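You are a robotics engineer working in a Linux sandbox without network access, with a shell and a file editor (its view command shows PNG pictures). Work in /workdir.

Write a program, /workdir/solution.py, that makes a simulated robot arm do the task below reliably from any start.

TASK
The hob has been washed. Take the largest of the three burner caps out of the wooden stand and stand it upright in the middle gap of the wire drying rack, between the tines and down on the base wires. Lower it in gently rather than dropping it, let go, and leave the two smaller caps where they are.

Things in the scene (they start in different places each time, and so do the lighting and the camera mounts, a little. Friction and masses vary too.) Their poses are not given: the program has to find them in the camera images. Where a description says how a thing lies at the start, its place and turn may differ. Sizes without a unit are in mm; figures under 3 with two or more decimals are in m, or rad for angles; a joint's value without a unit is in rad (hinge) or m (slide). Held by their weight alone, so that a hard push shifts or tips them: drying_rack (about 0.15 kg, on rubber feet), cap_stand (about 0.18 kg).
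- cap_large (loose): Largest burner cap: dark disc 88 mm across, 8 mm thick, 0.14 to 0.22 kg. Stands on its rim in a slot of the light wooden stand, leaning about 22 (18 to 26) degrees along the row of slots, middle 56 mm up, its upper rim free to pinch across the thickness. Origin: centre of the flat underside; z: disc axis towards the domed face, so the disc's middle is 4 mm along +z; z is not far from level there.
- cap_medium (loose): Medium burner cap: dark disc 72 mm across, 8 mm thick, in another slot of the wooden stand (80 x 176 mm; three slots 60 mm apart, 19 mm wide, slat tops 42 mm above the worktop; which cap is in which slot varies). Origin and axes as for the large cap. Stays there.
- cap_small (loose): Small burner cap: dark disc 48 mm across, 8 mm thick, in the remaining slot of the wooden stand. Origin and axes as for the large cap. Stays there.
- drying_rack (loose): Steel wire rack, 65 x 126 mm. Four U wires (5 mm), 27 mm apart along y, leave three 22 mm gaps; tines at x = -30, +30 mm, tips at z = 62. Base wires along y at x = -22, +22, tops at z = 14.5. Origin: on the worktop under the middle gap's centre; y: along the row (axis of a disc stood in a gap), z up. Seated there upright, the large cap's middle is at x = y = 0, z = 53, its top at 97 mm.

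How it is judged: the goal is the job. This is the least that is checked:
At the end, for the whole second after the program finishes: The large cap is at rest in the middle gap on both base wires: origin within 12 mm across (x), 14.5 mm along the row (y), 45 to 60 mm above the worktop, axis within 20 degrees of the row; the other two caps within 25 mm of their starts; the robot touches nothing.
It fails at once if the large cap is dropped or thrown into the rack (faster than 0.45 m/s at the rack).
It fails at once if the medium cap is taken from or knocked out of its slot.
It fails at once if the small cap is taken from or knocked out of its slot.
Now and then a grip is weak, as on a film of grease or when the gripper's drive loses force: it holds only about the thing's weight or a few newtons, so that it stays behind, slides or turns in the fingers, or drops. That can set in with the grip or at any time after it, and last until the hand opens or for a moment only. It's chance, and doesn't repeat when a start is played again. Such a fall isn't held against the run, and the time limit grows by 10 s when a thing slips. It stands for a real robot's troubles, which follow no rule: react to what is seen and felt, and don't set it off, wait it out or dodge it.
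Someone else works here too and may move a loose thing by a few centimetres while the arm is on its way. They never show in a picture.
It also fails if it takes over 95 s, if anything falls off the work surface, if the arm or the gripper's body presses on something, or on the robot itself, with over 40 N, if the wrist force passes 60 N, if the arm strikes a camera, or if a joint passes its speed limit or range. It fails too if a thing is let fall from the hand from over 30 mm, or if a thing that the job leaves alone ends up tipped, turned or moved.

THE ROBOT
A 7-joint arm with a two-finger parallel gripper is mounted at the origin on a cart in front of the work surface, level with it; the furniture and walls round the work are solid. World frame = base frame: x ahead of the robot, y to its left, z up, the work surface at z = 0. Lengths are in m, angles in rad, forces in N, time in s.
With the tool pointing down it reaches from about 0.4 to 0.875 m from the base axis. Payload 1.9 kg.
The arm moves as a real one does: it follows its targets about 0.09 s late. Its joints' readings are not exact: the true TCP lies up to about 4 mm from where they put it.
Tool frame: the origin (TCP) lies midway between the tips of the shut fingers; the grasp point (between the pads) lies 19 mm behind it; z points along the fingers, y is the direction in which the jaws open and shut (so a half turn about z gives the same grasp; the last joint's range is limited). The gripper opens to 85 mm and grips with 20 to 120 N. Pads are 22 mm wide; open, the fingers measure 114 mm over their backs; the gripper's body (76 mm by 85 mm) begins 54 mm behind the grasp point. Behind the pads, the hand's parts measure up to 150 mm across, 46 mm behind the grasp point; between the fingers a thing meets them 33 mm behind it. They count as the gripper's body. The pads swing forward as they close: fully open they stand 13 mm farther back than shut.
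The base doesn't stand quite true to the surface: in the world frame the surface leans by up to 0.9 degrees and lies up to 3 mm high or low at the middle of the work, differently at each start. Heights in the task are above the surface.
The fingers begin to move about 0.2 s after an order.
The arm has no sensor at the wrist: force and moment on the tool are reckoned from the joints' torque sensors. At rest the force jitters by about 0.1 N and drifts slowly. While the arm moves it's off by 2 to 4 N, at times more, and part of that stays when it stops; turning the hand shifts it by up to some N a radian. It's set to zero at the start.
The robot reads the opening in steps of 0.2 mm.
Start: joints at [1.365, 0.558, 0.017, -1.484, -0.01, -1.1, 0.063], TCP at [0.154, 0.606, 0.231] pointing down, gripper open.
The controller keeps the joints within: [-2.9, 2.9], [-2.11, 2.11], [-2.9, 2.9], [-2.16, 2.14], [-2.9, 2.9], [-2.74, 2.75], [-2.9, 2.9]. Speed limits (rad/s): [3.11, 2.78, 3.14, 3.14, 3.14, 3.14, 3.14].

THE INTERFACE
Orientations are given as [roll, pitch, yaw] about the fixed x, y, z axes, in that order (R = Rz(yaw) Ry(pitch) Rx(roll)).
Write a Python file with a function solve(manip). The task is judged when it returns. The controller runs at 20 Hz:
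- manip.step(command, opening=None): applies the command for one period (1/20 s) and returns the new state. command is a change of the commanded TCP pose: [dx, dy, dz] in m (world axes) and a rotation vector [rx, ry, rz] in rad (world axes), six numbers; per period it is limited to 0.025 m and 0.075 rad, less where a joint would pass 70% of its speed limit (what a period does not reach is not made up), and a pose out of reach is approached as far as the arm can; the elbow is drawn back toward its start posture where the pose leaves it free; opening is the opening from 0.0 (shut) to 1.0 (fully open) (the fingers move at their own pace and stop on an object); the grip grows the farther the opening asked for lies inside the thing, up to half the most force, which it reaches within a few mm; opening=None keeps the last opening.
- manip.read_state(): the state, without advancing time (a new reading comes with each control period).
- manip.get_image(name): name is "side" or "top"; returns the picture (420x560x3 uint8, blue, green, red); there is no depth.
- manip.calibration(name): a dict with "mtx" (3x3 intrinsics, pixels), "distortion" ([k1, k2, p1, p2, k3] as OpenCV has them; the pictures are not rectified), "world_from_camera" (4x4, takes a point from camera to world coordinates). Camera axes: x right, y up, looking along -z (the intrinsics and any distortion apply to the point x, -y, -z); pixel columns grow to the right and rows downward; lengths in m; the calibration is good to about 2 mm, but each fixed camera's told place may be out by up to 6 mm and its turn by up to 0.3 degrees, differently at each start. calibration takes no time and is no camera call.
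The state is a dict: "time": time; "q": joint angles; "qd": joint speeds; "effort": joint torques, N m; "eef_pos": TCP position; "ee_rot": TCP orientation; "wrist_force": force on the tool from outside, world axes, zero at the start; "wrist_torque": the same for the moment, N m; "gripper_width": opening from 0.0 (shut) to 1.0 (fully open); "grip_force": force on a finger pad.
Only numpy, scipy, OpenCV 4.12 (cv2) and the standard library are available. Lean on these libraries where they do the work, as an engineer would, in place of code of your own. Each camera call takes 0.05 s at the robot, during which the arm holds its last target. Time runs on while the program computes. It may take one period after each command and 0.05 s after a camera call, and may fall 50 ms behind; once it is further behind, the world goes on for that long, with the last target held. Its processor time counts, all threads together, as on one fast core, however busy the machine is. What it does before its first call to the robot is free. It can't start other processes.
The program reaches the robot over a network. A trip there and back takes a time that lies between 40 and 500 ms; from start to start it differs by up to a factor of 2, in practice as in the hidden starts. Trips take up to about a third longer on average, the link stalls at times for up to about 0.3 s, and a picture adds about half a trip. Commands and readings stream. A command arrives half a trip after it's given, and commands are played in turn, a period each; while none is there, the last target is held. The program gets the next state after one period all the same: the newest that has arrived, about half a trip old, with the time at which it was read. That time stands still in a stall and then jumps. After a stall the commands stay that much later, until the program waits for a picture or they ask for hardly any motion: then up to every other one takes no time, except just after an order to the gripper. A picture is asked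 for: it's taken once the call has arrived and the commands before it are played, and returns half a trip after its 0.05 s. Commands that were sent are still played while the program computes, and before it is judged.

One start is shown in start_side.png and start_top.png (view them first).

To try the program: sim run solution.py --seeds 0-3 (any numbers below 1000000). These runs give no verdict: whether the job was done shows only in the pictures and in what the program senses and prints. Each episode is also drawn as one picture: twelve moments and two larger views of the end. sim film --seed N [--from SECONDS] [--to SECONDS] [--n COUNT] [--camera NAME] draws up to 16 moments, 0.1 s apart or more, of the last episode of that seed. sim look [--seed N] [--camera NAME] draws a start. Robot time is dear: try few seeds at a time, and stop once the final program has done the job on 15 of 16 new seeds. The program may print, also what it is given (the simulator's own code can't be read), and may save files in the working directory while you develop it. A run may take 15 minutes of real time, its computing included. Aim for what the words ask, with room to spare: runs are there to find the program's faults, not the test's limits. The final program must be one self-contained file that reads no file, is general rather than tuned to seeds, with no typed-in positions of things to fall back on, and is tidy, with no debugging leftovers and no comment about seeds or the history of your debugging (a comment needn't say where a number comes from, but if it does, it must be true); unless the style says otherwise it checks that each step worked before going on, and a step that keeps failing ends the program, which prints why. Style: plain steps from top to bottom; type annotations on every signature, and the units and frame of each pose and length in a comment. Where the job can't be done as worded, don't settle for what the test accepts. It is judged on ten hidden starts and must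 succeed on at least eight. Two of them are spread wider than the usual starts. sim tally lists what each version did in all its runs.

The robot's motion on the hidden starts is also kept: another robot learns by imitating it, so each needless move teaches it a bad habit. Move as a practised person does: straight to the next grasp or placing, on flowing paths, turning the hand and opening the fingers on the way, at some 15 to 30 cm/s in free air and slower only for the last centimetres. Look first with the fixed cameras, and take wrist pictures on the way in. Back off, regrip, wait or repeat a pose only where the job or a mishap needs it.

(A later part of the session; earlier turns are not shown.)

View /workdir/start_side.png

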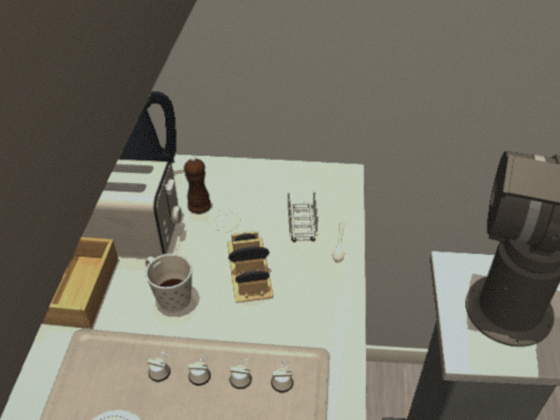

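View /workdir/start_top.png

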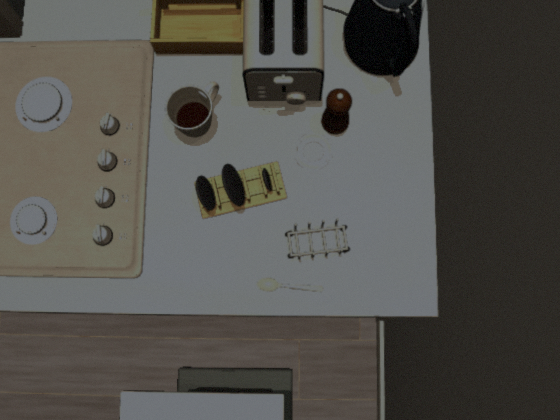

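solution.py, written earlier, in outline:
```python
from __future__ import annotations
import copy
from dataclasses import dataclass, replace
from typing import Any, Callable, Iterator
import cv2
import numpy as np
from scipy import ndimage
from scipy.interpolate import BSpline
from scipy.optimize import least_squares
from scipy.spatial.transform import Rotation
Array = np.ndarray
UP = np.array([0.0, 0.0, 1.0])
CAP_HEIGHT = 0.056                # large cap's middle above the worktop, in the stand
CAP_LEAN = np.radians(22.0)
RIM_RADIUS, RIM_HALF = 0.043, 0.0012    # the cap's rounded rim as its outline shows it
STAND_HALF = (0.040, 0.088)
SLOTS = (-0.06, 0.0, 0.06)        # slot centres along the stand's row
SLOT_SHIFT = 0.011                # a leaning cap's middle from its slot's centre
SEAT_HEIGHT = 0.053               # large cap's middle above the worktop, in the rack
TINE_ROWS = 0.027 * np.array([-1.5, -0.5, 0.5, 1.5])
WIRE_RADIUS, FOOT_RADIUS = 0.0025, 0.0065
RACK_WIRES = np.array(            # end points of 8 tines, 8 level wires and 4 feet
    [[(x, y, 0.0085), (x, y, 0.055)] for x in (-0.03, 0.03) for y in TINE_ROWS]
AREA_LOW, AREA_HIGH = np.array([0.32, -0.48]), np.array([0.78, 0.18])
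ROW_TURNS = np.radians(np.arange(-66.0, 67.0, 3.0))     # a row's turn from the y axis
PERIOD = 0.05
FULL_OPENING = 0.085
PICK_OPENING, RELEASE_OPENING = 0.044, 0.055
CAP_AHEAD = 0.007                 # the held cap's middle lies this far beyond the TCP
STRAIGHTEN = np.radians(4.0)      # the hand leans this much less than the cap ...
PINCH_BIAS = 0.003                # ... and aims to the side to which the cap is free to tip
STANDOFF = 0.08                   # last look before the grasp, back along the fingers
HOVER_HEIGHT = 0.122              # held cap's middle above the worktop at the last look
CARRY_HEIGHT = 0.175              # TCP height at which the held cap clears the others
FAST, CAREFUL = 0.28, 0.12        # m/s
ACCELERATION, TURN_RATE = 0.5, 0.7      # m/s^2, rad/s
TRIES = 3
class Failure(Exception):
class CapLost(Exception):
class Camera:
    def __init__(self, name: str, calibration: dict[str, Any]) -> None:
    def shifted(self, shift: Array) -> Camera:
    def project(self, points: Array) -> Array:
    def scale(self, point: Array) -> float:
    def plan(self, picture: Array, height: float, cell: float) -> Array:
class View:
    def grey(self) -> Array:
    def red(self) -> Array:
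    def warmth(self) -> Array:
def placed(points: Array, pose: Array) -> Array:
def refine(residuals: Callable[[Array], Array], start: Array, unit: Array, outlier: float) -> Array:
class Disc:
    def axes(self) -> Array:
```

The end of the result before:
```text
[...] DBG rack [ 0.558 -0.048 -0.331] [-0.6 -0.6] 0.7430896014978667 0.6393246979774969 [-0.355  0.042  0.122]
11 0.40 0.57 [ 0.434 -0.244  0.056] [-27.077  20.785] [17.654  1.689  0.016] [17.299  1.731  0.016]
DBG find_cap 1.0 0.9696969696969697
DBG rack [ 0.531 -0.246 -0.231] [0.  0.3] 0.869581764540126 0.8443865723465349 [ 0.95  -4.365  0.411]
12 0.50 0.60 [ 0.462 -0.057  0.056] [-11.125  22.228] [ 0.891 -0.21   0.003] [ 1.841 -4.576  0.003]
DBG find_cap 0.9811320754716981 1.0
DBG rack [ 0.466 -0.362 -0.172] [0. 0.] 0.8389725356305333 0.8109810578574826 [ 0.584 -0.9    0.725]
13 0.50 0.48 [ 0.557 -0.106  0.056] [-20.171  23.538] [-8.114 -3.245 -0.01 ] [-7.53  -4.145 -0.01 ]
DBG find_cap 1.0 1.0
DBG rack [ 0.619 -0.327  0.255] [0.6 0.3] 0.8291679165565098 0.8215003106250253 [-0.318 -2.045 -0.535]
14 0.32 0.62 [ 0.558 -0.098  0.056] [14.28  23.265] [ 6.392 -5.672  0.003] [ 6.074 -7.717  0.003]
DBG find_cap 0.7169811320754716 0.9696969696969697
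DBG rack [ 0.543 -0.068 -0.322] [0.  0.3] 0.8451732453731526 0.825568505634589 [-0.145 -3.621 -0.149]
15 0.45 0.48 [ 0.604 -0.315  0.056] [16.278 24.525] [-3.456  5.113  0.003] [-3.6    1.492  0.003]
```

```bash
cd /workdir; cat solution.py wrap.txt > dev.py; sim run dev.py --seeds 0-5
```

```text
seed 0: ran (18.55 s, 0.57 s of it while the program computed)
  peaks (forces smoothed over 0.04 s; joint_speed as a share of its limit): {'wrist_N': 24.38, 'joint_speed': 0.23}
  printed:
    DBG find_cap 1.0 1.0
    DBG rack [ 0.568 -0.008 -0.346] [0. 0.] 0.8400601335455553 0.8827925927877504 [-1.054 -6.502  0.262]
    DBG survey (Disc(middle=array([ 0.575, -0.232,  0.056]), yaw=np.float64(0.3216564822049846), lean=np.float64(0.3870968014165109)), array([-0.007,  0.011, -0.   ])) (Rack(pose=array([ 0.568, -0.008, -0.346]), shadow=array([0., 0.])), array([-0.009,  0.005, -0.   ]))
    DBG again 1.0 [ 0.073  0.218 -0.004]
    DBG grip 0.007671896955503512 59.06141817569733 [ 1.099  0.187 -2.19 ]
    DBG pinched 1.0 [ 1.136 -1.383  0.003]
    DBG held side 0.9607843137254902 [ 2.19  -0.753 -8.662]
    DBG held both [np.float64(0.9607843137254902), np.float64(0.9565217391304348)] [ 0.639  6.844 -0.293]
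    DBG rack again 0.4011421718172179 [ 0.188 -0.438 -0.072]
    DBG touch True [0.097 0.323 4.274] [0.    0.    1.083] [-1.2 -0.9 -0.9 -1.4 -1.6 -1.7  0.8  4.3]
    DBG seated 1.0 [-2.351 -5.265 -0.001] [-0.313 -0.989]
    True
    KEY 0.25012
seed 1: ran (18.37 s, 0.55 s of it while the program computed)
  peaks (forces smoothed over 0.04 s; joint_speed as a share of its limit): {'wrist_N': 20.49, 'joint_speed': 0.42}
  printed:
    DBG find_cap 1.0 1.0
    DBG rack [ 0.594 -0.243  0.307] [-0.3  0.3] 0.8804254244522075 0.8455649419266145 [-0.397  0.193 -0.107]
    DBG survey (Disc(middle=array([ 0.465, -0.047,  0.056]), yaw=np.float64(0.3160244600090666), lean=np.float64(0.393243708636042)), array([ 0.003, -0.009,  0.   ])) (Rack(pose=array([ 0.594, -0.243,  0.307]), shadow=array([-0.3,  0.3])), array([ 0.003, -0.008,  0.   ]))
    DBG again 0.9375 [-0.235  0.146 -0.   ]
    DBG grip 0.0074847775175644025 58.772587180137634 [ 0.094 -1.06   2.99 ]
    DBG pinched 1.0 [-0.041  0.88   0.001]
    DBG held side 0.9473684210526315 [ 0.521 -9.459 -6.277]
    DBG held both [np.float64(0.8596491228070176), np.float64(1.0)] [-1.49   0.803  2.245]
    DBG rack again 0.7655951648200486 [-0.028 -0.102 -0.232]
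    DBG touch True [0.566 0.267 3.335] [-0.     0.    -0.163] [-1.2 -1.1 -1.1 -1.  -1.2  0.1  1.4  1.9]
    DBG seated 0.8979591836734694 [ 0.852 -1.512 -0.278] [1.175 1.774]
    True
    KEY 0.26634
seed 2: ran (21.65 s, 0.71 s of it while the program computed)
  peaks (forces smoothed over 0.04 s; joint_speed as a share of its limit): {'wrist_N': 30.27, 'joint_speed': 0.24}; upsets: ['drying_rack was moved 19 mm at 6.9 s']
  printed:
    DBG find_cap 0.9811320754716981 1.0
    DBG rack [ 0.574 -0.006 -0.291] [ 0.  -0.6] 0.7558171122590204 0.7803536252631721 [-0.428 -8.296 -0.09 ]
    DBG survey (Disc(middle=array([ 0.521, -0.182,  0.056]), yaw=np.float64(0.054659634571144686), lean=np.float64(0.3349717528738725)), array([0.001, 0.016, 0.   ])) (Rack(pose=array([ 0.574, -0.006, -0.291]), shadow=array([ 0. , -0.6])), array([0.001, 0.008, 0.   ]))
    DBG again 1.0 [-0.36  -1.39   0.001]
    DBG grip 0.0074847775175644025 59.43107485771179 [ 0.409 -1.694  6.285]
    DBG pinched 1.0 [-0.338  0.449 -0.   ]
    DBG held side 0.9615384615384616 [ 1.511  0.461 -8.982]
    DBG held both [np.float64(0.9615384615384616), np.float64(0.4)] [ 0.358  7.848 -0.187]
    DBG rack again 0.7394884669168577 [16.722 -9.534 -0.141]
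    DBG touch True [ 0.684  0.171 -5.037] [ 0.     0.    -9.288] [-1.3 -1.1 -1.2 -1.1 -0.8  0.1  1.9  2.8]
    DBG seated 0.8367346938775511 [-0.701  1.692 -0.094] [-1.42   3.987]
    True
    KEY 0.23217
seed 3: ran (21.85 s, 1.03 s of it while the program computed)
  peaks (forces smoothed over 0.04 s; joint_speed as a share of its limit): {'wrist_N': 34.57, 'joint_speed': 0.35}; upsets: ['drying_rack was moved 25 mm at 5.7 s']
  printed:
    DBG find_cap 1.0 1.0
    DBG rack [ 0.563 -0.288  0.055] [0. 0.] 0.8695987715157096 0.8099666805565947 [-0.585 -2.787 -0.361]
    DBG survey (Disc(middle=array([ 0.558, -0.145,  0.056]), yaw=np.float64(-0.44536331924603606), lean=np.float64(0.3835874304449149)), array([0.   , 0.002, 0.   ])) (Rack(pose=array([ 0.563, -0.288,  0.055]), shadow=array([0., 0.])), array([-0.   , -0.001,  0.   ]))
    DBG again 1.0 [ 1.258 -1.081  0.004]
    DBG grip 0.007671896955503512 61.49705529212952 [-0.785 -0.142 -3.977]
    DBG pinched 1.0 [-2.389 -5.48  -0.003]
    DBG held side 1.0 [ 2.272 -7.131  0.07 ]
    DBG held both [np.float64(0.9473684210526315), np.float64(0.3333333333333333)] [ 1.111 -0.094  5.79 ]
    DBG rack again 0.4819094683777351 [-12.487  22.91   -0.364]
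    DBG touch True [ 0.161  0.248 -2.152] [ 0.     0.    -6.382] [-1.3 -1.2 -1.2 -1.3 -1.7 -1.6  0.8  5.6]
    DBG seated 0.9183673469387755 [-0.84   2.801 -0.59 ] [-1.016  2.352]
    True
    KEY 0.23064
seed 4: ran (19.59 s, 0.71 s of it while the program computed)
  peaks (forces smoothed over 0.04 s; joint_speed as a share of its limit): {'wrist_N': 22.22, 'joint_speed': 0.19}
  printed:
    DBG find_cap 1.0 1.0
    DBG rack [ 0.545  0.005 -0.3  ] [0. 0.] 0.879812314492099 0.8566332255167467 [-0.586 -0.585  0.412]
    DBG survey (Disc(middle=array([ 0.51 , -0.298,  0.056]), yaw=np.float64(-0.2412740897141776), lean=np.float64(0.3899629509040315)), array([0.006, 0.   , 0.   ])) (Rack(pose=array([ 0.545,  0.005, -0.3  ]), shadow=array([0., 0.])), array([ 0.006, -0.   ,  0.   ]))
    DBG again 1.0 [ 0.52  -0.883  0.003]
    DBG grip 0.007671896955503512 59.28156852722168 [ 0.392  2.156 -1.279]
    DBG pinched 0.8888888888888888 [ 0.437 -0.894  0.001]
    DBG held side 0.9803921568627451 [ 1.213 -1.247 -0.243]
    DBG held both [np.float64(0.9803921568627451), np.float64(1.0)] [ 1.294 -1.673 -0.729]
    DBG rack again 0.6952187189944722 [-0.038 -0.075  0.468]
    DBG touch True [ 0.295  0.278 -0.884] [ 0.    -0.    -3.959] [-0.9 -0.9 -0.6 -0.4 -0.4 -0.2  0.2  2.7]
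    DBG seated 0.9387755102040817 [-0.661  0.139 -0.054] [-0.449  2.578]
    True
    KEY 0.26363
seed 5: ran (22.74 s, 0.84 s of it while the program computed)
  peaks (forces smoothed over 0.04 s; joint_speed as a share of its limit): {'wrist_N': 29.18, 'joint_speed': 0.38}
  printed:
    DBG find_cap 1.0 1.0
    DBG rack [ 0.535 -0.351 -0.16 ] [0.3 0.3] 0.8479783677120625 0.809246399735588 [2.684 0.726 0.685]
    DBG survey (Disc(middle=array([ 0.615, -0.073,  0.056]), yaw=np.float64(-0.5161469254416572), lean=np.float64(0.370256634658393)), array([0.   , 0.004, 0.   ])) (Rack(pose=array([ 0.535, -0.351, -0.16 ]), shadow=array([0.3, 0.3])), array([0.003, 0.005, 0.   ]))
    DBG again 1.0 [-0.481  0.343 -0.   ]
    DBG grip 0.007671896955503512 59.43114638328552 [-0.261  0.16  -0.61 ]
    DBG pinched 0.92 [-0.24  -1.325 -0.   ]
    DBG held side 0.9464285714285714 [-1.431 -3.61   2.103]
    DBG held both [np.float64(0.9464285714285714), np.float64(0.48)] [-1.569 -1.095  4.163]
    DBG rack again 0.7350445876803149 [ 0.045 -0.979  0.707]
    DBG touch True [ 0.385  0.11  -2.084] [-0.    -0.    -6.427] [-1.6 -1.7 -1.4 -1.6 -1.  -0.4  1.5  2.7]
    DBG seated 0.7959183673469388 [ 0.125  0.033 -0.464] [-3.254  4.384]
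    True
    KEY 0.22654
seed 0 drawn, picture: /workdir/pics/film_26_0.png
seed 1 drawn, picture: /workdir/pics/film_26_1.png
seed 2 drawn, picture: /workdir/pics/film_26_2.png
seed 3 drawn, picture: /workdir/pics/film_26_3.png
seed 4 drawn, picture: /workdir/pics/film_26_4.png
seed 5 drawn, picture: /workdir/pics/film_26_5.png
6 run
```

```bash
cd /workdir; cat > rp.py <<'E'
import pickle,glob,numpy as np,cv2,sys
import solution as S
from solution import *
np.set_printoptions(precision=2,suppress=True,linewidth=200)
def load(f):
    L=pickle.load(open(f,'rb')); cal={a[0]:r for n,a,r in L if n=='calibration'}
    pics=[(a[0],r,L[i+1][2]) for i,(n,a,r) in enumerate(L) if n=='get_image']
    return L,cal,pics
class F:
    def __init__(s,pics): s.p=list(pics); s.st=pics[0][2]
    def read_state(s): return s.st
    def get_image(s,n):
        m,im,s.st=s.p.pop(0); assert m==n,(m,n); return im
def arm_at(st):
    a=Arm(F([(0,0,st)])); return a
def tile(view,discs,hand=None,k=5,h=40):
    c=view.camera; m=c.project(discs[0].middle).astype(int)-h
    im=cv2.getRectSubPix(view.picture,(2*h,2*h),tuple(m+h-.5)); im=(255*(im/255.)**.6).astype(np.uint8)
    a=cv2.resize(im,None,fx=k,fy=k,interpolation=cv2.INTER_CUBIC)
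    for d,col in zip(discs,[(0,255,0),(255,200,0),(0,255,255)]):
        cv2.polylines(a,[np.rint((c.project(d.outline(c))-m+.5)*k-.5).astype(np.int32)],True,col,1)
    seen,px,n=open_rim(view,discs[0],hand,0)
    if seen.any():
        e,ok=rim_edges(view,px,n,2)
        for p in e[ok]: cv2.circle(a,tuple(np.rint((p-m+.5)*k-.5).astype(int)),2,(0,0,255),-1)
    return a
if __name__=='__main__':
  rows=[]
  for key in sys.argv[1:]:
    L,cal,pics=load(sorted(glob.glob('data/r_%s*'%key))[-1]); print(key)
    sc=survey(Arm(F(pics)),Camera('top',cal['top']),Camera('side',cal['side']))
    a=arm_at(pics[3][2]); v=View(sc.top,pics[3][1]); e=held_cap(a,sc); s=find_pinched_cap(v,e,a.bulk(sc.offset))
    row=[tile(v,[s or e,e],a.bulk(sc.offset))]
    if s: sc.offset=sc.offset+e.middle-s.middle
    a=arm_at(pics[5][2]); t=View(sc.top,pics[4][1]); sd=View(sc.side_at_rack,pics[5][1]); e=held_cap(a,sc); h=a.bulk(sc.offset); s=find_held_cap(sd,t,e,h)
    print((pics[4][2]['eef_pos']-pics[5][2]['eef_pos'])*1e3)
    row+=[tile(t,[s,e],h),tile(sd,[s,e],h),tile(View(sc.side_at_rack,pics[-1][1]),[upright(sc,.053)])]
    rows.append(np.hstack(row))
  cv2.imwrite('z.png',np.vstack(rows))
E
python3 rp.py 0.25012 0.26634 0.23217 0.23064 | grep -v -e survey -e 'DBG rack' -e find_cap
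```

View /workdir/z.png

```text
0.25012
DBG pinched 1.0 [ 1.09 -1.32  0.  ]
DBG held side 0.9607843137254902 [ 2.21 -0.75 -8.59]
DBG held both [np.float64(0.9607843137254902), np.float64(0.9565217391304348)] [ 0.68  6.77 -0.3 ]
[-0.1  2.  -0.1]
0.26634
DBG pinched 1.0 [-0.08  0.86  0.  ]
DBG held side 0.9473684210526315 [ 0.54 -9.39 -6.25]
DBG held both [np.float64(0.8596491228070176), np.float64(1.0)] [-1.47  0.82  2.22]
[ 1.87 -0.25  1.12]
0.23217
DBG pinched 1.0 [-0.32  0.59  0.  ]
DBG held side 0.9615384615384616 [ 1.46  0.4  -8.9 ]
DBG held both [np.float64(0.9615384615384616), np.float64(0.44)] [ 0.33  7.7  -0.18]
[0.64 2.64 0.19]
0.23064
DBG pinched 1.0 [-2.22 -5.45 -0.  ]
DBG held side 1.0 [ 2.08 -7.07  0.12]
DBG held both [np.float64(0.9473684210526315), np.float64(0.375)] [ 0.92 -0.11  5.8 ]
[2.   0.09 0.86]
```

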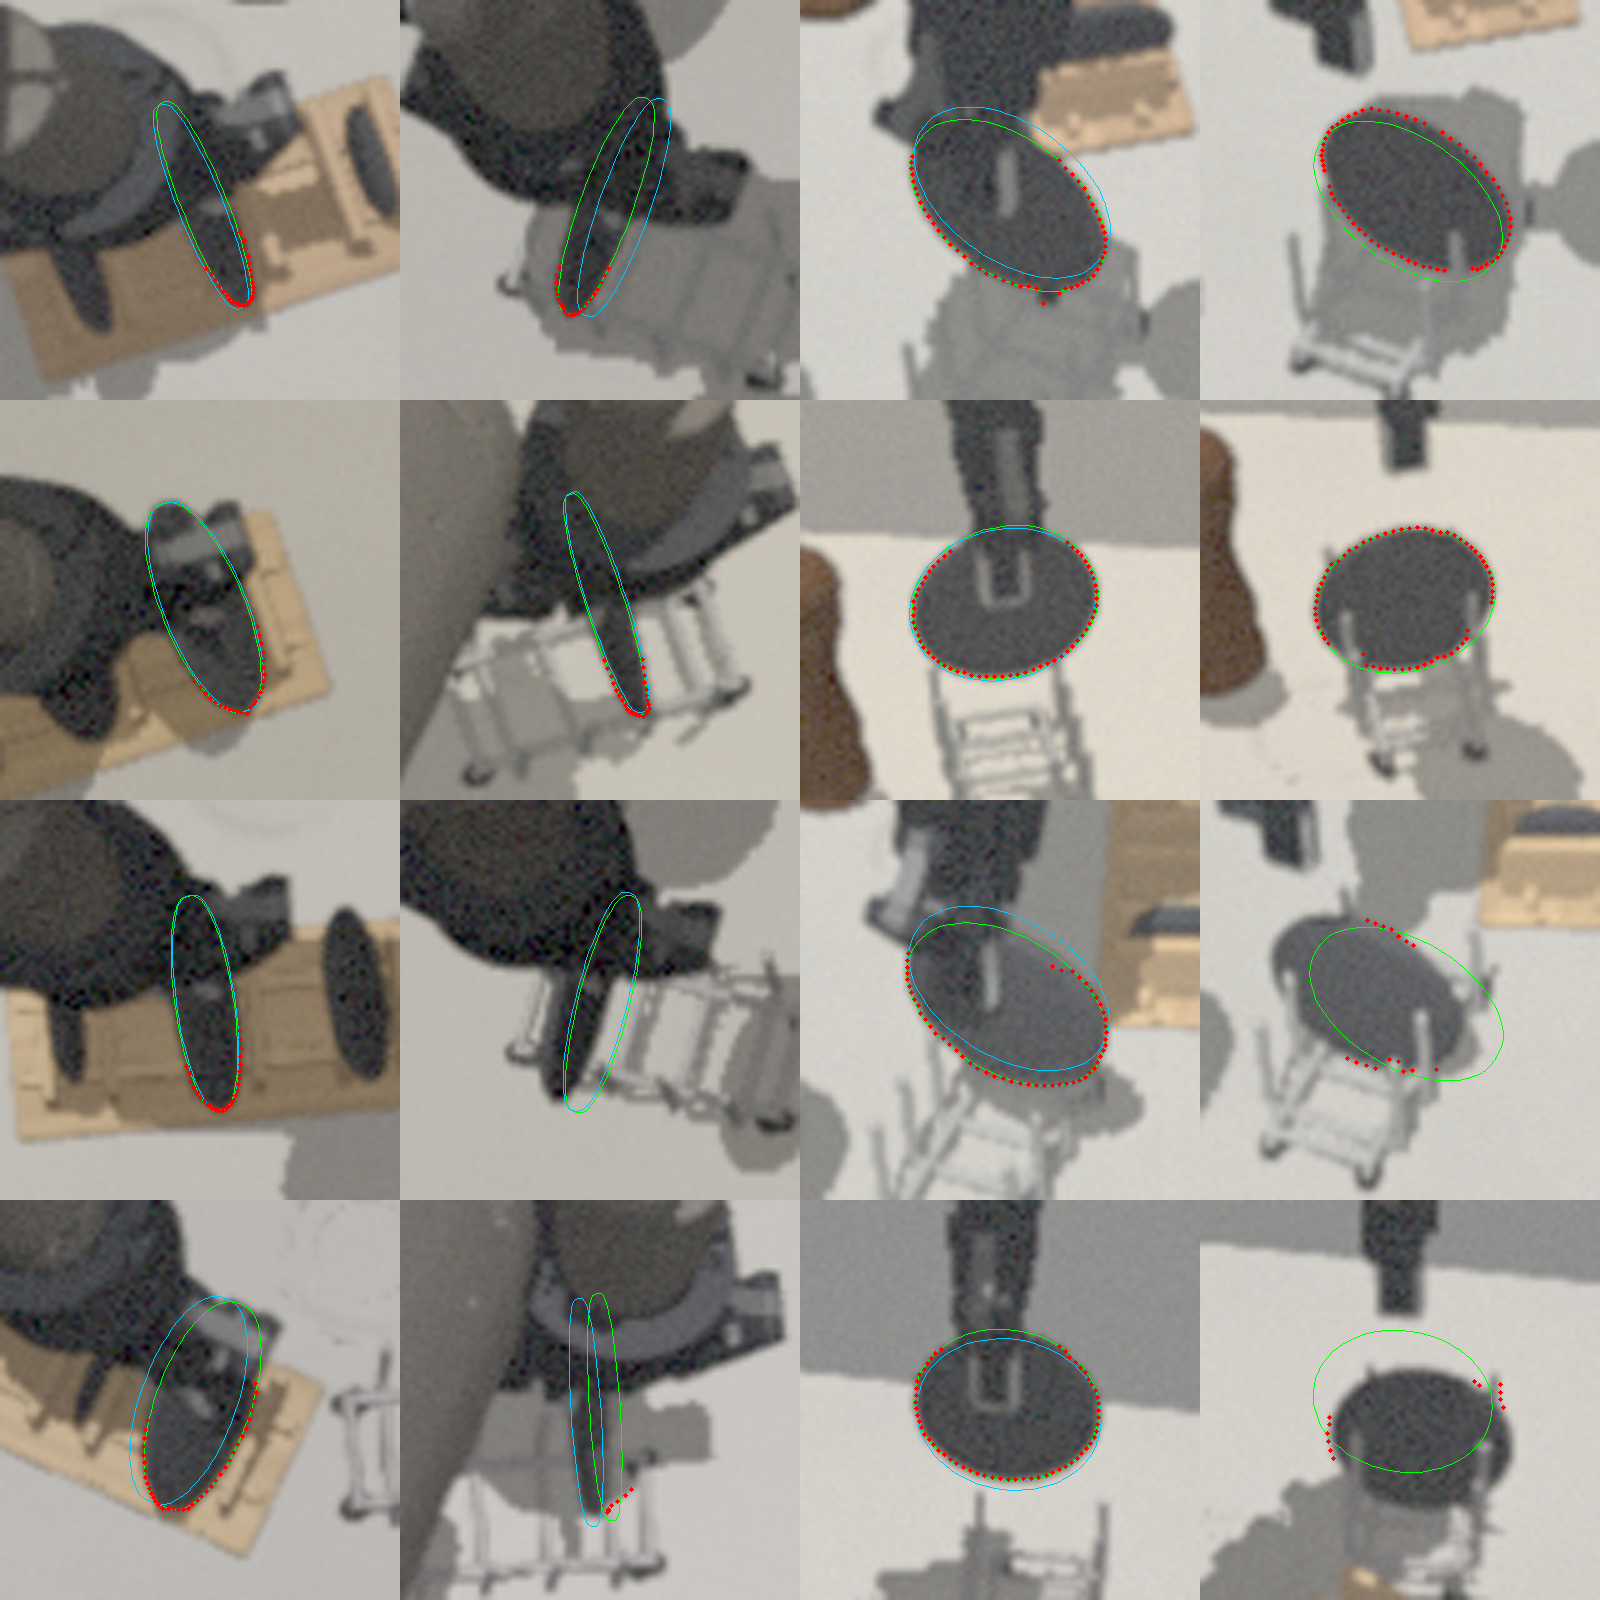

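```bash
cd /workdir; cat > tr.py <<'E'
from rp import *
L,cal,pics=load(sorted(glob.glob('data/r_%s*'%sys.argv[1]))[-1])
p=None;k=0
for n,a,r in L:
    if n=='read_state' and p is None: p=np.array(r['eef_pos']); R=Rotation.from_euler('xyz',r['ee_rot'])
    if n=='step': p=p+a[0][:3]; R=Rotation.from_rotvec(a[0][3:])*R
    if n in('step','read_state'): print('%.2f'%r['time'],n[0],p*1e3,(r['eef_pos']-p)*1e3,np.degrees((Rotation.from_euler('xyz',r['ee_rot'])*R.inv()).as_rotvec()),r['wrist_force'],'%.1f %.0f'%(r['gripper_width']*85,r['grip_force']),a[1] if n=='step' else '')
    if n=='get_image': print('PIC',a)
E
python3 tr.py 0.25012 | awk '/PIC/{c++} c>=3' | awk '{print}' | sed -n '30,140p'
```

```text
7.32 s [ 570.68 -229.78   63.62] [-0.39  0.17  0.71] [ 0.01 -0.01  0.05] [ 4.14 -2.97 -0.45] 44.0 0 0.0
7.38 s [ 570.68 -229.78   63.62] [-0.3   0.16  0.68] [ 0.   -0.02  0.07] [ 4.23 -2.84 -0.13] 44.0 0 0.0
7.41 s [ 570.68 -229.78   63.62] [-0.29  0.15  0.67] [ 0.   -0.02  0.07] [ 3.97 -3.01 -0.29] 44.0 0 0.0
PIC ('top',)
7.96 r [ 570.68 -229.78   63.62] [-0.18  0.16  0.67] [-0.   -0.02  0.14] [ 4.51 -2.6  -2.36] 7.7 59 
8.02 s [ 570.68 -229.78   63.62] [-0.18  0.16  0.67] [-0.   -0.02  0.14] [ 4.59 -2.62 -2.25] 7.7 59 None
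8.07 s [ 570.57 -229.47   64.62] [-0.08 -0.15 -0.34] [-0.   -0.02  0.13] [ 4.57 -2.55 -2.29] 7.7 59 None
8.12 s [ 570.35 -228.81   66.73] [ 0.14 -0.81 -2.45] [-0.   -0.02  0.13] [ 4.57 -2.52 -2.31] 7.7 59 None
8.14 s [ 570.01 -227.79   70.03] [ 0.48 -1.84 -5.74] [-0.   -0.02  0.14] [ 4.61 -2.52 -2.21] 7.7 59 None
8.19 s [ 569.55 -226.39   74.5 ] [  0.95  -3.23 -10.22] [-0.   -0.02  0.14] [ 4.65 -2.53 -2.24] 7.7 59 None
8.26 s [ 568.96 -224.63   80.16] [  1.53  -4.99 -15.87] [-0.   -0.02  0.13] [ 4.7  -2.55 -2.26] 7.7 59 None
8.31 s [ 568.25 -222.5    86.99] [  2.24  -7.12 -22.71] [-0.   -0.02  0.14] [ 4.54 -2.59 -2.24] 7.7 59 None
8.36 s [ 567.42 -220.01   95.  ] [  3.08  -9.62 -30.71] [-0.   -0.02  0.14] [ 4.58 -2.64 -2.27] 7.7 59 None
8.42 s [ 566.47 -217.15  104.18] [  4.   -12.38 -39.95] [ 0.02 -0.04  0.09] [ 4.5  -3.45 -1.63] 7.7 59 None
8.46 s [ 565.39 -213.92  114.55] [  4.92 -15.48 -50.23] [ 0.05 -0.03  0.07] [ 5.88 -3.59 -2.69] 7.7 59 None
8.51 s [ 564.19 -210.32  126.1 ] [  4.87 -18.66 -60.47] [0.07 0.16 0.01] [ 5.07 -3.72 -3.46] 7.7 59 None
8.57 s [ 562.89 -206.    138.69] [  5.34 -21.15 -69.04] [-0.14  0.28  0.56] [ 3.95 -4.61 -3.43] 7.7 59 None
8.61 s [ 561.79 -198.08  150.03] [  6.63 -27.14 -76.05] [-0.76  0.22  1.97] [ 4.   -4.56 -3.7 ] 7.7 59 None
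8.66 s [ 561.11 -188.26  157.84] [  7.3  -34.89 -77.63] [-1.62  0.14  3.8 ] [ 3.36 -3.88 -3.49] 7.7 59 None
8.70 s [ 560.74 -179.22  162.64] [  7.   -42.14 -76.26] [-2.51  0.14  5.59] [ 3.47 -3.22 -3.05] 7.7 59 None
8.75 s [ 560.53 -170.81  165.93] [  6.13 -48.04 -70.94] [-3.39  0.15  7.39] [ 4.38 -2.87 -3.98] 7.7 59 None
8.82 s [ 560.41 -162.88  168.32] [  4.32 -51.72 -60.5 ] [-4.22  0.14  9.1 ] [ 3.21 -2.59 -3.59] 7.7 59 None
8.86 s [ 560.34 -155.29  170.13] [  2.88 -56.2  -53.74] [-5.04  0.15 10.85] [ 3.11 -3.   -1.74] 7.7 59 None
8.91 s [ 560.32 -147.97  171.51] [  1.25 -60.28 -45.99] [-5.83  0.12 12.51] [ 4.09 -3.92 -3.25] 7.7 59 None
8.96 s [ 560.33 -140.82  172.58] [ -1.56 -63.85 -37.63] [-6.5   0.37 13.8 ] [ 2.71 -5.58 -3.52] 7.7 59 None
9.01 s [ 560.36 -133.8   173.4 ] [ -3.29 -64.87 -28.08] [-6.88  0.45 14.39] [ 2.03 -4.97 -2.77] 7.7 59 None
9.01 s [ 560.41 -126.84  174.02] [ -3.34 -71.83 -28.7 ] [-7.75  0.46 16.19] [ 2.03 -4.97 -2.77] 7.7 59 None
9.05 s [ 560.49 -119.9   174.47] [ -3.69 -72.29 -20.85] [-8.05  0.32 16.65] [ 2.51 -4.13 -2.49] 7.7 59 None
9.12 s [ 560.58 -112.92  174.78] [ -3.65 -68.7  -10.95] [-7.95  0.07 16.09] [ 3.66 -4.1  -0.9 ] 7.7 59 None
9.17 s [ 560.68 -105.85  174.95] [ -4.22 -68.57  -6.46] [-8.06  0.02 16.02] [ 3.9  -4.42 -1.39] 7.7 59 None
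9.25 s [560.8  -98.63 175.  ] [ -5.11 -63.43  -3.01] [-7.53  0.11 14.78] [ 3.85 -4.86 -1.48] 7.7 59 None
9.29 s [560.93 -91.17 174.91] [ -5.39 -64.55  -2.15] [-7.67  0.17 15.1 ] [ 5.03 -5.24 -2.64] 7.7 59 None
9.35 s [561.07 -83.39 174.65] [ -5.6  -63.73  -1.09] [-7.51  0.23 14.81] [ 5.12 -4.79 -2.88] 7.7 59 None
9.40 s [561.21 -75.12 174.15] [ -5.72 -64.92   0.04] [-7.51  0.25 14.81] [ 2.96 -5.73 -2.38] 7.7 59 None
9.45 s [561.37 -66.13 173.29] [ -5.83 -67.     1.46] [-7.52  0.27 14.81] [ 3.81 -5.47 -1.87] 7.7 59 None
9.45 s [561.54 -56.43 171.94] [ -6.   -76.69   2.81] [-8.36  0.28 16.53] [ 3.81 -5.47 -1.87] 7.7 59 None
9.55 s [561.7  -47.3  170.13] [ -5.93 -72.08   5.44] [-7.3   0.27 14.31] [ 3.13 -5.64 -2.01] 7.7 59 None
9.62 s [561.84 -38.91 167.87] [ -5.87 -71.15   7.96] [-6.65  0.25 12.94] [ 4.57 -6.41 -2.09] 7.7 59 None
9.67 s [561.98 -31.32 165.13] [ -5.83 -71.6   10.73] [-6.13  0.24 11.86] [ 3.29 -7.41 -1.08] 7.7 59 None
9.72 s [562.09 -24.6  161.93] [ -5.75 -70.94  13.83] [-5.48  0.22 10.49] [ 3.85 -6.57 -2.56] 7.7 59 None
9.77 s [562.2  -18.82 158.28] [ -5.63 -69.03  17.21] [-4.7   0.2   8.87] [ 2.67 -6.7  -1.34] 7.7 59 None
9.82 s [562.28 -14.08 154.28] [ -5.47 -65.63  20.72] [-3.85  0.18  7.08] [ 4.47 -6.39 -1.26] 7.7 59 None
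9.84 s [562.34 -10.4  150.07] [ -5.4  -65.02  24.57] [-3.42  0.16  6.18] [ 3.97 -6.78 -1.15] 7.7 59 None
9.89 s [562.39  -7.73 145.88] [ -5.13 -58.69  27.75] [-2.59  0.13  4.44] [ 2.76 -7.79 -0.78] 7.7 59 None
9.97 s [562.42  -5.94 141.92] [ -4.22 -46.85  29.88] [-1.53  0.02  2.31] [ 2.85 -7.84 -2.14] 7.7 59 None
10.02 s [562.44  -4.84 138.36] [ -3.38 -39.32  32.43] [-0.99 -0.04  1.29] [ 2.56 -6.68 -2.53] 7.7 59 None
10.06 s [562.45  -4.22 135.31] [ -2.73 -33.22  34.76] [-0.64 -0.08  0.68] [ 3.72 -6.01 -1.52] 7.7 59 None
10.11 s [562.46  -3.91 132.84] [ -0.6  -26.31  36.45] [-0.36 -0.35  0.22] [ 2.94 -6.16 -0.3 ] 7.7 59 None
10.14 s [562.46  -3.78 130.97] [  1.28 -22.16  37.4 ] [-0.26 -0.59  0.03] [ 4.78 -6.55 -0.78] 7.7 59 None
10.18 s [562.46  -3.74 129.75] [  2.6  -17.22  36.09] [-0.18 -0.76 -0.07] [ 4.11 -7.12 -0.94] 7.7 59 None
10.26 s [562.46  -3.73 129.  ] [ 2.25 -9.32 29.15] [-0.07 -0.64 -0.07] [ 3.49 -7.14 -1.11] 7.7 59 None
PIC ('top',)
10.80 r [562.46  -3.73 129.  ] [0.09 2.4  0.69] [ 0.08 -0.08  0.04] [ 3.53 -5.98 -1.05] 7.7 59 
PIC ('side',)
11.29 r [562.46  -3.73 129.  ] [0.19 0.4  0.79] [-0.03 -0.08 -0.01] [ 3.02 -5.78 -2.3 ] 7.7 59 
11.53 s [562.42  -4.19 128.66] [0.24 0.8  1.13] [-0.03 -0.08 -0.01] [ 3.03 -5.7  -2.29] 7.7 59 None
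11.57 s [562.3   -5.45 127.75] [0.36 2.05 2.05] [-0.04 -0.08 -0.  ] [ 3.04 -5.68 -2.3 ] 7.7 59 None
11.63 s [562.13  -7.22 126.45] [0.52 3.82 3.35] [-0.04 -0.08 -0.  ] [ 2.97 -5.69 -2.19] 7.7 59 None
11.67 s [562.    -8.66 125.4 ] [0.66 5.26 4.39] [-0.04 -0.08 -0.  ] [ 2.99 -5.72 -2.26] 7.7 59 None
11.72 s [561.9   -9.69 124.64] [0.76 6.29 5.15] [-0.04 -0.08 -0.  ] [ 3.05 -5.63 -2.31] 7.7 59 None
11.79 s [561.84 -10.33 124.17] [0.82 6.93 5.62] [-0.04 -0.08 -0.  ] [ 3.19 -5.64 -2.45] 7.7 59 None
11.82 s [561.82 -10.58 124.  ] [0.84 7.13 5.8 ] [-0.04 -0.08  0.  ] [ 3.15 -5.38 -2.24] 7.7 59 None
11.88 s [561.82 -10.58 121.5 ] [0.81 6.61 8.13] [-0.07 -0.08 -0.01] [ 3.49 -5.61 -2.15] 7.7 59 None
11.94 s [561.82 -10.58 119.  ] [0.45 5.52 9.6 ] [-0.07 -0.08 -0.02] [ 4.27 -5.15 -1.98] 7.7 59 None
11.99 s [561.82 -10.58 116.61] [ 0.28  4.23 11.09] [-0.05 -0.09 -0.08] [ 4.07 -5.65 -2.38] 7.7 59 None
12.03 s [561.82 -10.58 114.44] [ 0.22  2.95 12.59] [-0.04 -0.11 -0.14] [ 3.85 -6.2  -2.68] 7.7 59 None
12.07 s [561.82 -10.58 112.46] [ 0.17  1.71 14.  ] [-0.03 -0.12 -0.16] [ 3.95 -5.8  -2.2 ] 7.7 59 None
12.12 s [561.82 -10.58 110.66] [ 0.12  0.56 15.24] [-0.03 -0.13 -0.16] [ 4.1  -5.92 -1.83] 7.7 59 None
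12.16 s [561.82 -10.58 109.02] [ 0.1   0.07 16.56] [-0.04 -0.13 -0.15] [ 3.87 -5.73 -1.81] 7.7 59 None
12.21 s [561.82 -10.58 107.53] [ 0.38 -0.24 17.43] [-0.03 -0.19 -0.11] [ 3.71 -5.74 -1.42] 7.7 59 None
12.28 s [561.82 -10.58 106.17] [ 0.7  -0.07 16.32] [-0.02 -0.25 -0.01] [ 2.94 -5.74 -1.38] 7.7 59 None
12.34 s [561.82 -10.58 104.92] [ 0.46  0.19 15.07] [-0.01 -0.2   0.06] [ 3.05 -5.39 -0.49] 7.7 59 None
12.39 s [561.82 -10.58 103.67] [ 0.39  0.28 13.9 ] [-0.02 -0.17  0.07] [ 2.82 -6.32 -1.03] 7.7 59 None
12.42 s [561.82 -10.58 102.42] [ 0.32  0.31 13.91] [-0.03 -0.15  0.07] [ 2.7  -6.26 -1.71] 7.7 59 None
12.47 s [561.82 -10.58 101.17] [ 0.15  0.37 12.77] [-0.03 -0.11  0.06] [ 3.96 -6.04 -1.53] 7.7 59 None
12.54 s [561.82 -10.58  99.92] [ 0.    0.42 10.94] [-0.04 -0.06  0.05] [ 4.27 -6.16 -1.3 ] 7.7 59 None
12.59 s [561.82 -10.58  98.67] [-0.01  0.4  10.52] [-0.04 -0.06  0.04] [ 4.21 -5.6  -1.32] 7.7 59 None
12.63 s [561.82 -10.58  97.42] [ 0.01  0.38 10.57] [-0.04 -0.06  0.03] [ 3.64 -5.97 -1.32] 7.7 59 None
12.63 s [561.82 -10.58  96.17] [ 0.01  0.38 11.82] [-0.04 -0.06  0.03] [ 3.64 -5.97 -1.32] 7.7 59 None
12.68 s [561.82 -10.58  94.92] [ 0.05  0.36 11.79] [-0.04 -0.07  0.03] [ 3.78 -6.34 -1.54] 7.7 59 None
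12.79 s [561.82 -10.58  93.67] [ 0.17  0.33 10.54] [-0.04 -0.1   0.02] [ 4.52 -5.42 -1.51] 7.7 59 None
12.82 s [561.82 -10.58  92.42] [ 0.19  0.33 11.  ] [-0.04 -0.1   0.01] [ 4.66 -5.86 -1.16] 7.7 59 None
12.88 s [561.82 -10.58  91.17] [ 0.2   0.33 11.04] [-0.04 -0.11  0.01] [ 4.07 -6.44 -1.  ] 7.7 59 None
12.93 s [561.82 -10.58  89.92] [ 0.2   0.33 10.83] [-0.04 -0.1   0.01] [ 3.93 -6.71 -0.89] 7.7 59 None
12.99 s [561.82 -10.58  88.67] [ 0.19  0.33 10.59] [-0.04 -0.1   0.01] [ 4.06 -6.97 -1.07] 7.7 59 None
13.04 s [561.82 -10.58  87.42] [ 0.17  0.33 10.56] [-0.04 -0.1   0.  ] [ 4.37 -6.82 -1.02] 7.7 59 None
13.09 s [561.82 -10.58  86.17] [ 0.16  0.33 10.53] [-0.04 -0.1   0.  ] [ 4.27 -6.21 -0.88] 7.7 59 None
13.12 s [561.82 -10.58  84.92] [ 0.16  0.32 10.94] [-0.04 -0.09  0.  ] [ 3.92 -6.37 -0.69] 7.7 59 None
13.18 s [561.82 -10.58  83.67] [ 0.12  0.33 10.99] [-0.03 -0.09  0.  ] [ 3.67 -6.09 -0.9 ] 7.7 59 None
13.21 s [561.82 -10.58  82.42] [ 0.13  0.32 11.47] [-0.04 -0.09  0.  ] [ 3.86 -6.67 -1.08] 7.7 59 None
13.26 s [561.82 -10.58  81.17] [ 0.16  0.31 11.54] [-0.04 -0.09 -0.  ] [ 3.32 -6.97 -1.64] 7.7 59 None
13.29 s [561.82 -10.58  79.92] [ 0.17  0.3  11.99] [-0.04 -0.1  -0.  ] [ 3.37 -7.45 -1.49] 7.7 59 None
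13.34 s [561.82 -10.58  78.67] [ 0.18  0.32 12.  ] [-0.04 -0.1  -0.  ] [ 2.35 -6.81 -1.01] 7.7 59 None
13.44 s [561.82 -10.58  77.42] [ 0.15  0.33 10.73] [-0.04 -0.09  0.  ] [ 2.11 -5.63 -1.3 ] 7.7 59 None
13.47 s [561.82 -10.58  76.17] [ 0.1   0.34 11.21] [-0.03 -0.08  0.  ] [ 2.28 -6.   -1.23] 7.7 59 None
13.52 s [561.82 -10.58  74.92] [ 0.1   0.33 11.57] [-0.03 -0.08 -0.  ] [ 2.41 -5.59 -0.86] 7.7 59 None
13.56 s [561.82 -10.58  73.67] [ 0.15  0.3  11.92] [-0.04 -0.09 -0.  ] [ 2.81 -5.97 -1.27] 7.7 59 None
13.62 s [561.82 -10.58  72.42] [ 0.19  0.29 11.6 ] [-0.04 -0.1  -0.  ] [ 3.65 -7.07 -1.44] 7.7 59 None
13.68 s [561.82 -10.58  71.17] [ 0.19  0.31 11.61] [-0.04 -0.1  -0.  ] [ 3.38 -6.83 -1.41] 7.7 59 None
13.72 s [561.82 -10.58  69.94] [ 0.17  0.32 11.56] [-0.04 -0.1  -0.  ] [ 4.06 -6.5  -1.76] 7.7 59 None
13.79 s [561.82 -10.58  68.88] [ 0.16  0.33 10.92] [-0.04 -0.09 -0.  ] [ 4.04 -6.29 -1.3 ] 7.7 59 None
13.84 s [561.82 -10.58  67.97] [ 0.15  0.32 10.56] [-0.04 -0.09 -0.  ] [ 3.71 -6.42 -1.15] 7.7 59 None
13.89 s [561.82 -10.58  67.2 ] [ 0.14  0.32 10.08] [-0.04 -0.09 -0.  ] [ 3.52 -5.19 -0.7 ] 7.7 59 None
13.92 s [561.82 -10.58  66.53] [ 0.14  0.32 10.12] [-0.04 -0.09 -0.  ] [ 3.06 -6.08 -0.97] 7.7 59 None
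13.95 s [561.82 -10.58  65.96] [0.14 0.32 9.86] [-0.04 -0.09 -0.  ] [ 2.28 -5.82 -0.88] 7.7 59 None
14.00 s [561.82 -10.58  65.47] [0.14 0.31 9.1 ] [-0.04 -0.09 -0.  ] [ 3.35 -5.44 -0.79] 7.7 59 None
14.08 s [561.82 -10.58  65.05] [0.15 0.32 7.44] [-0.04 -0.09 -0.  ] [ 3.17 -5.72 -0.97] 7.7 59 None
14.14 s [561.82 -10.58  64.69] [0.13 0.32 6.37] [-0.04 -0.09 -0.  ] [ 3.32 -5.55 -1.35] 7.7 59 None
14.16 s [561.82 -10.58  64.39] [0.13 0.32 6.29] [-0.04 -0.09 -0.  ] [ 3.35 -5.84 -1.17] 7.7 59 None
14.21 s [561.82 -10.58  64.12] [0.08 0.32 5.46] [-0.04 -0.08 -0.  ] [ 3.37 -6.06 -1.15] 7.7 59 None
14.28 s [561.82 -10.58  63.87] [0.06 0.31 4.37] [-0.04 -0.07 -0.  ] [ 3.09 -6.2  -1.12] 7.7 59 None
```

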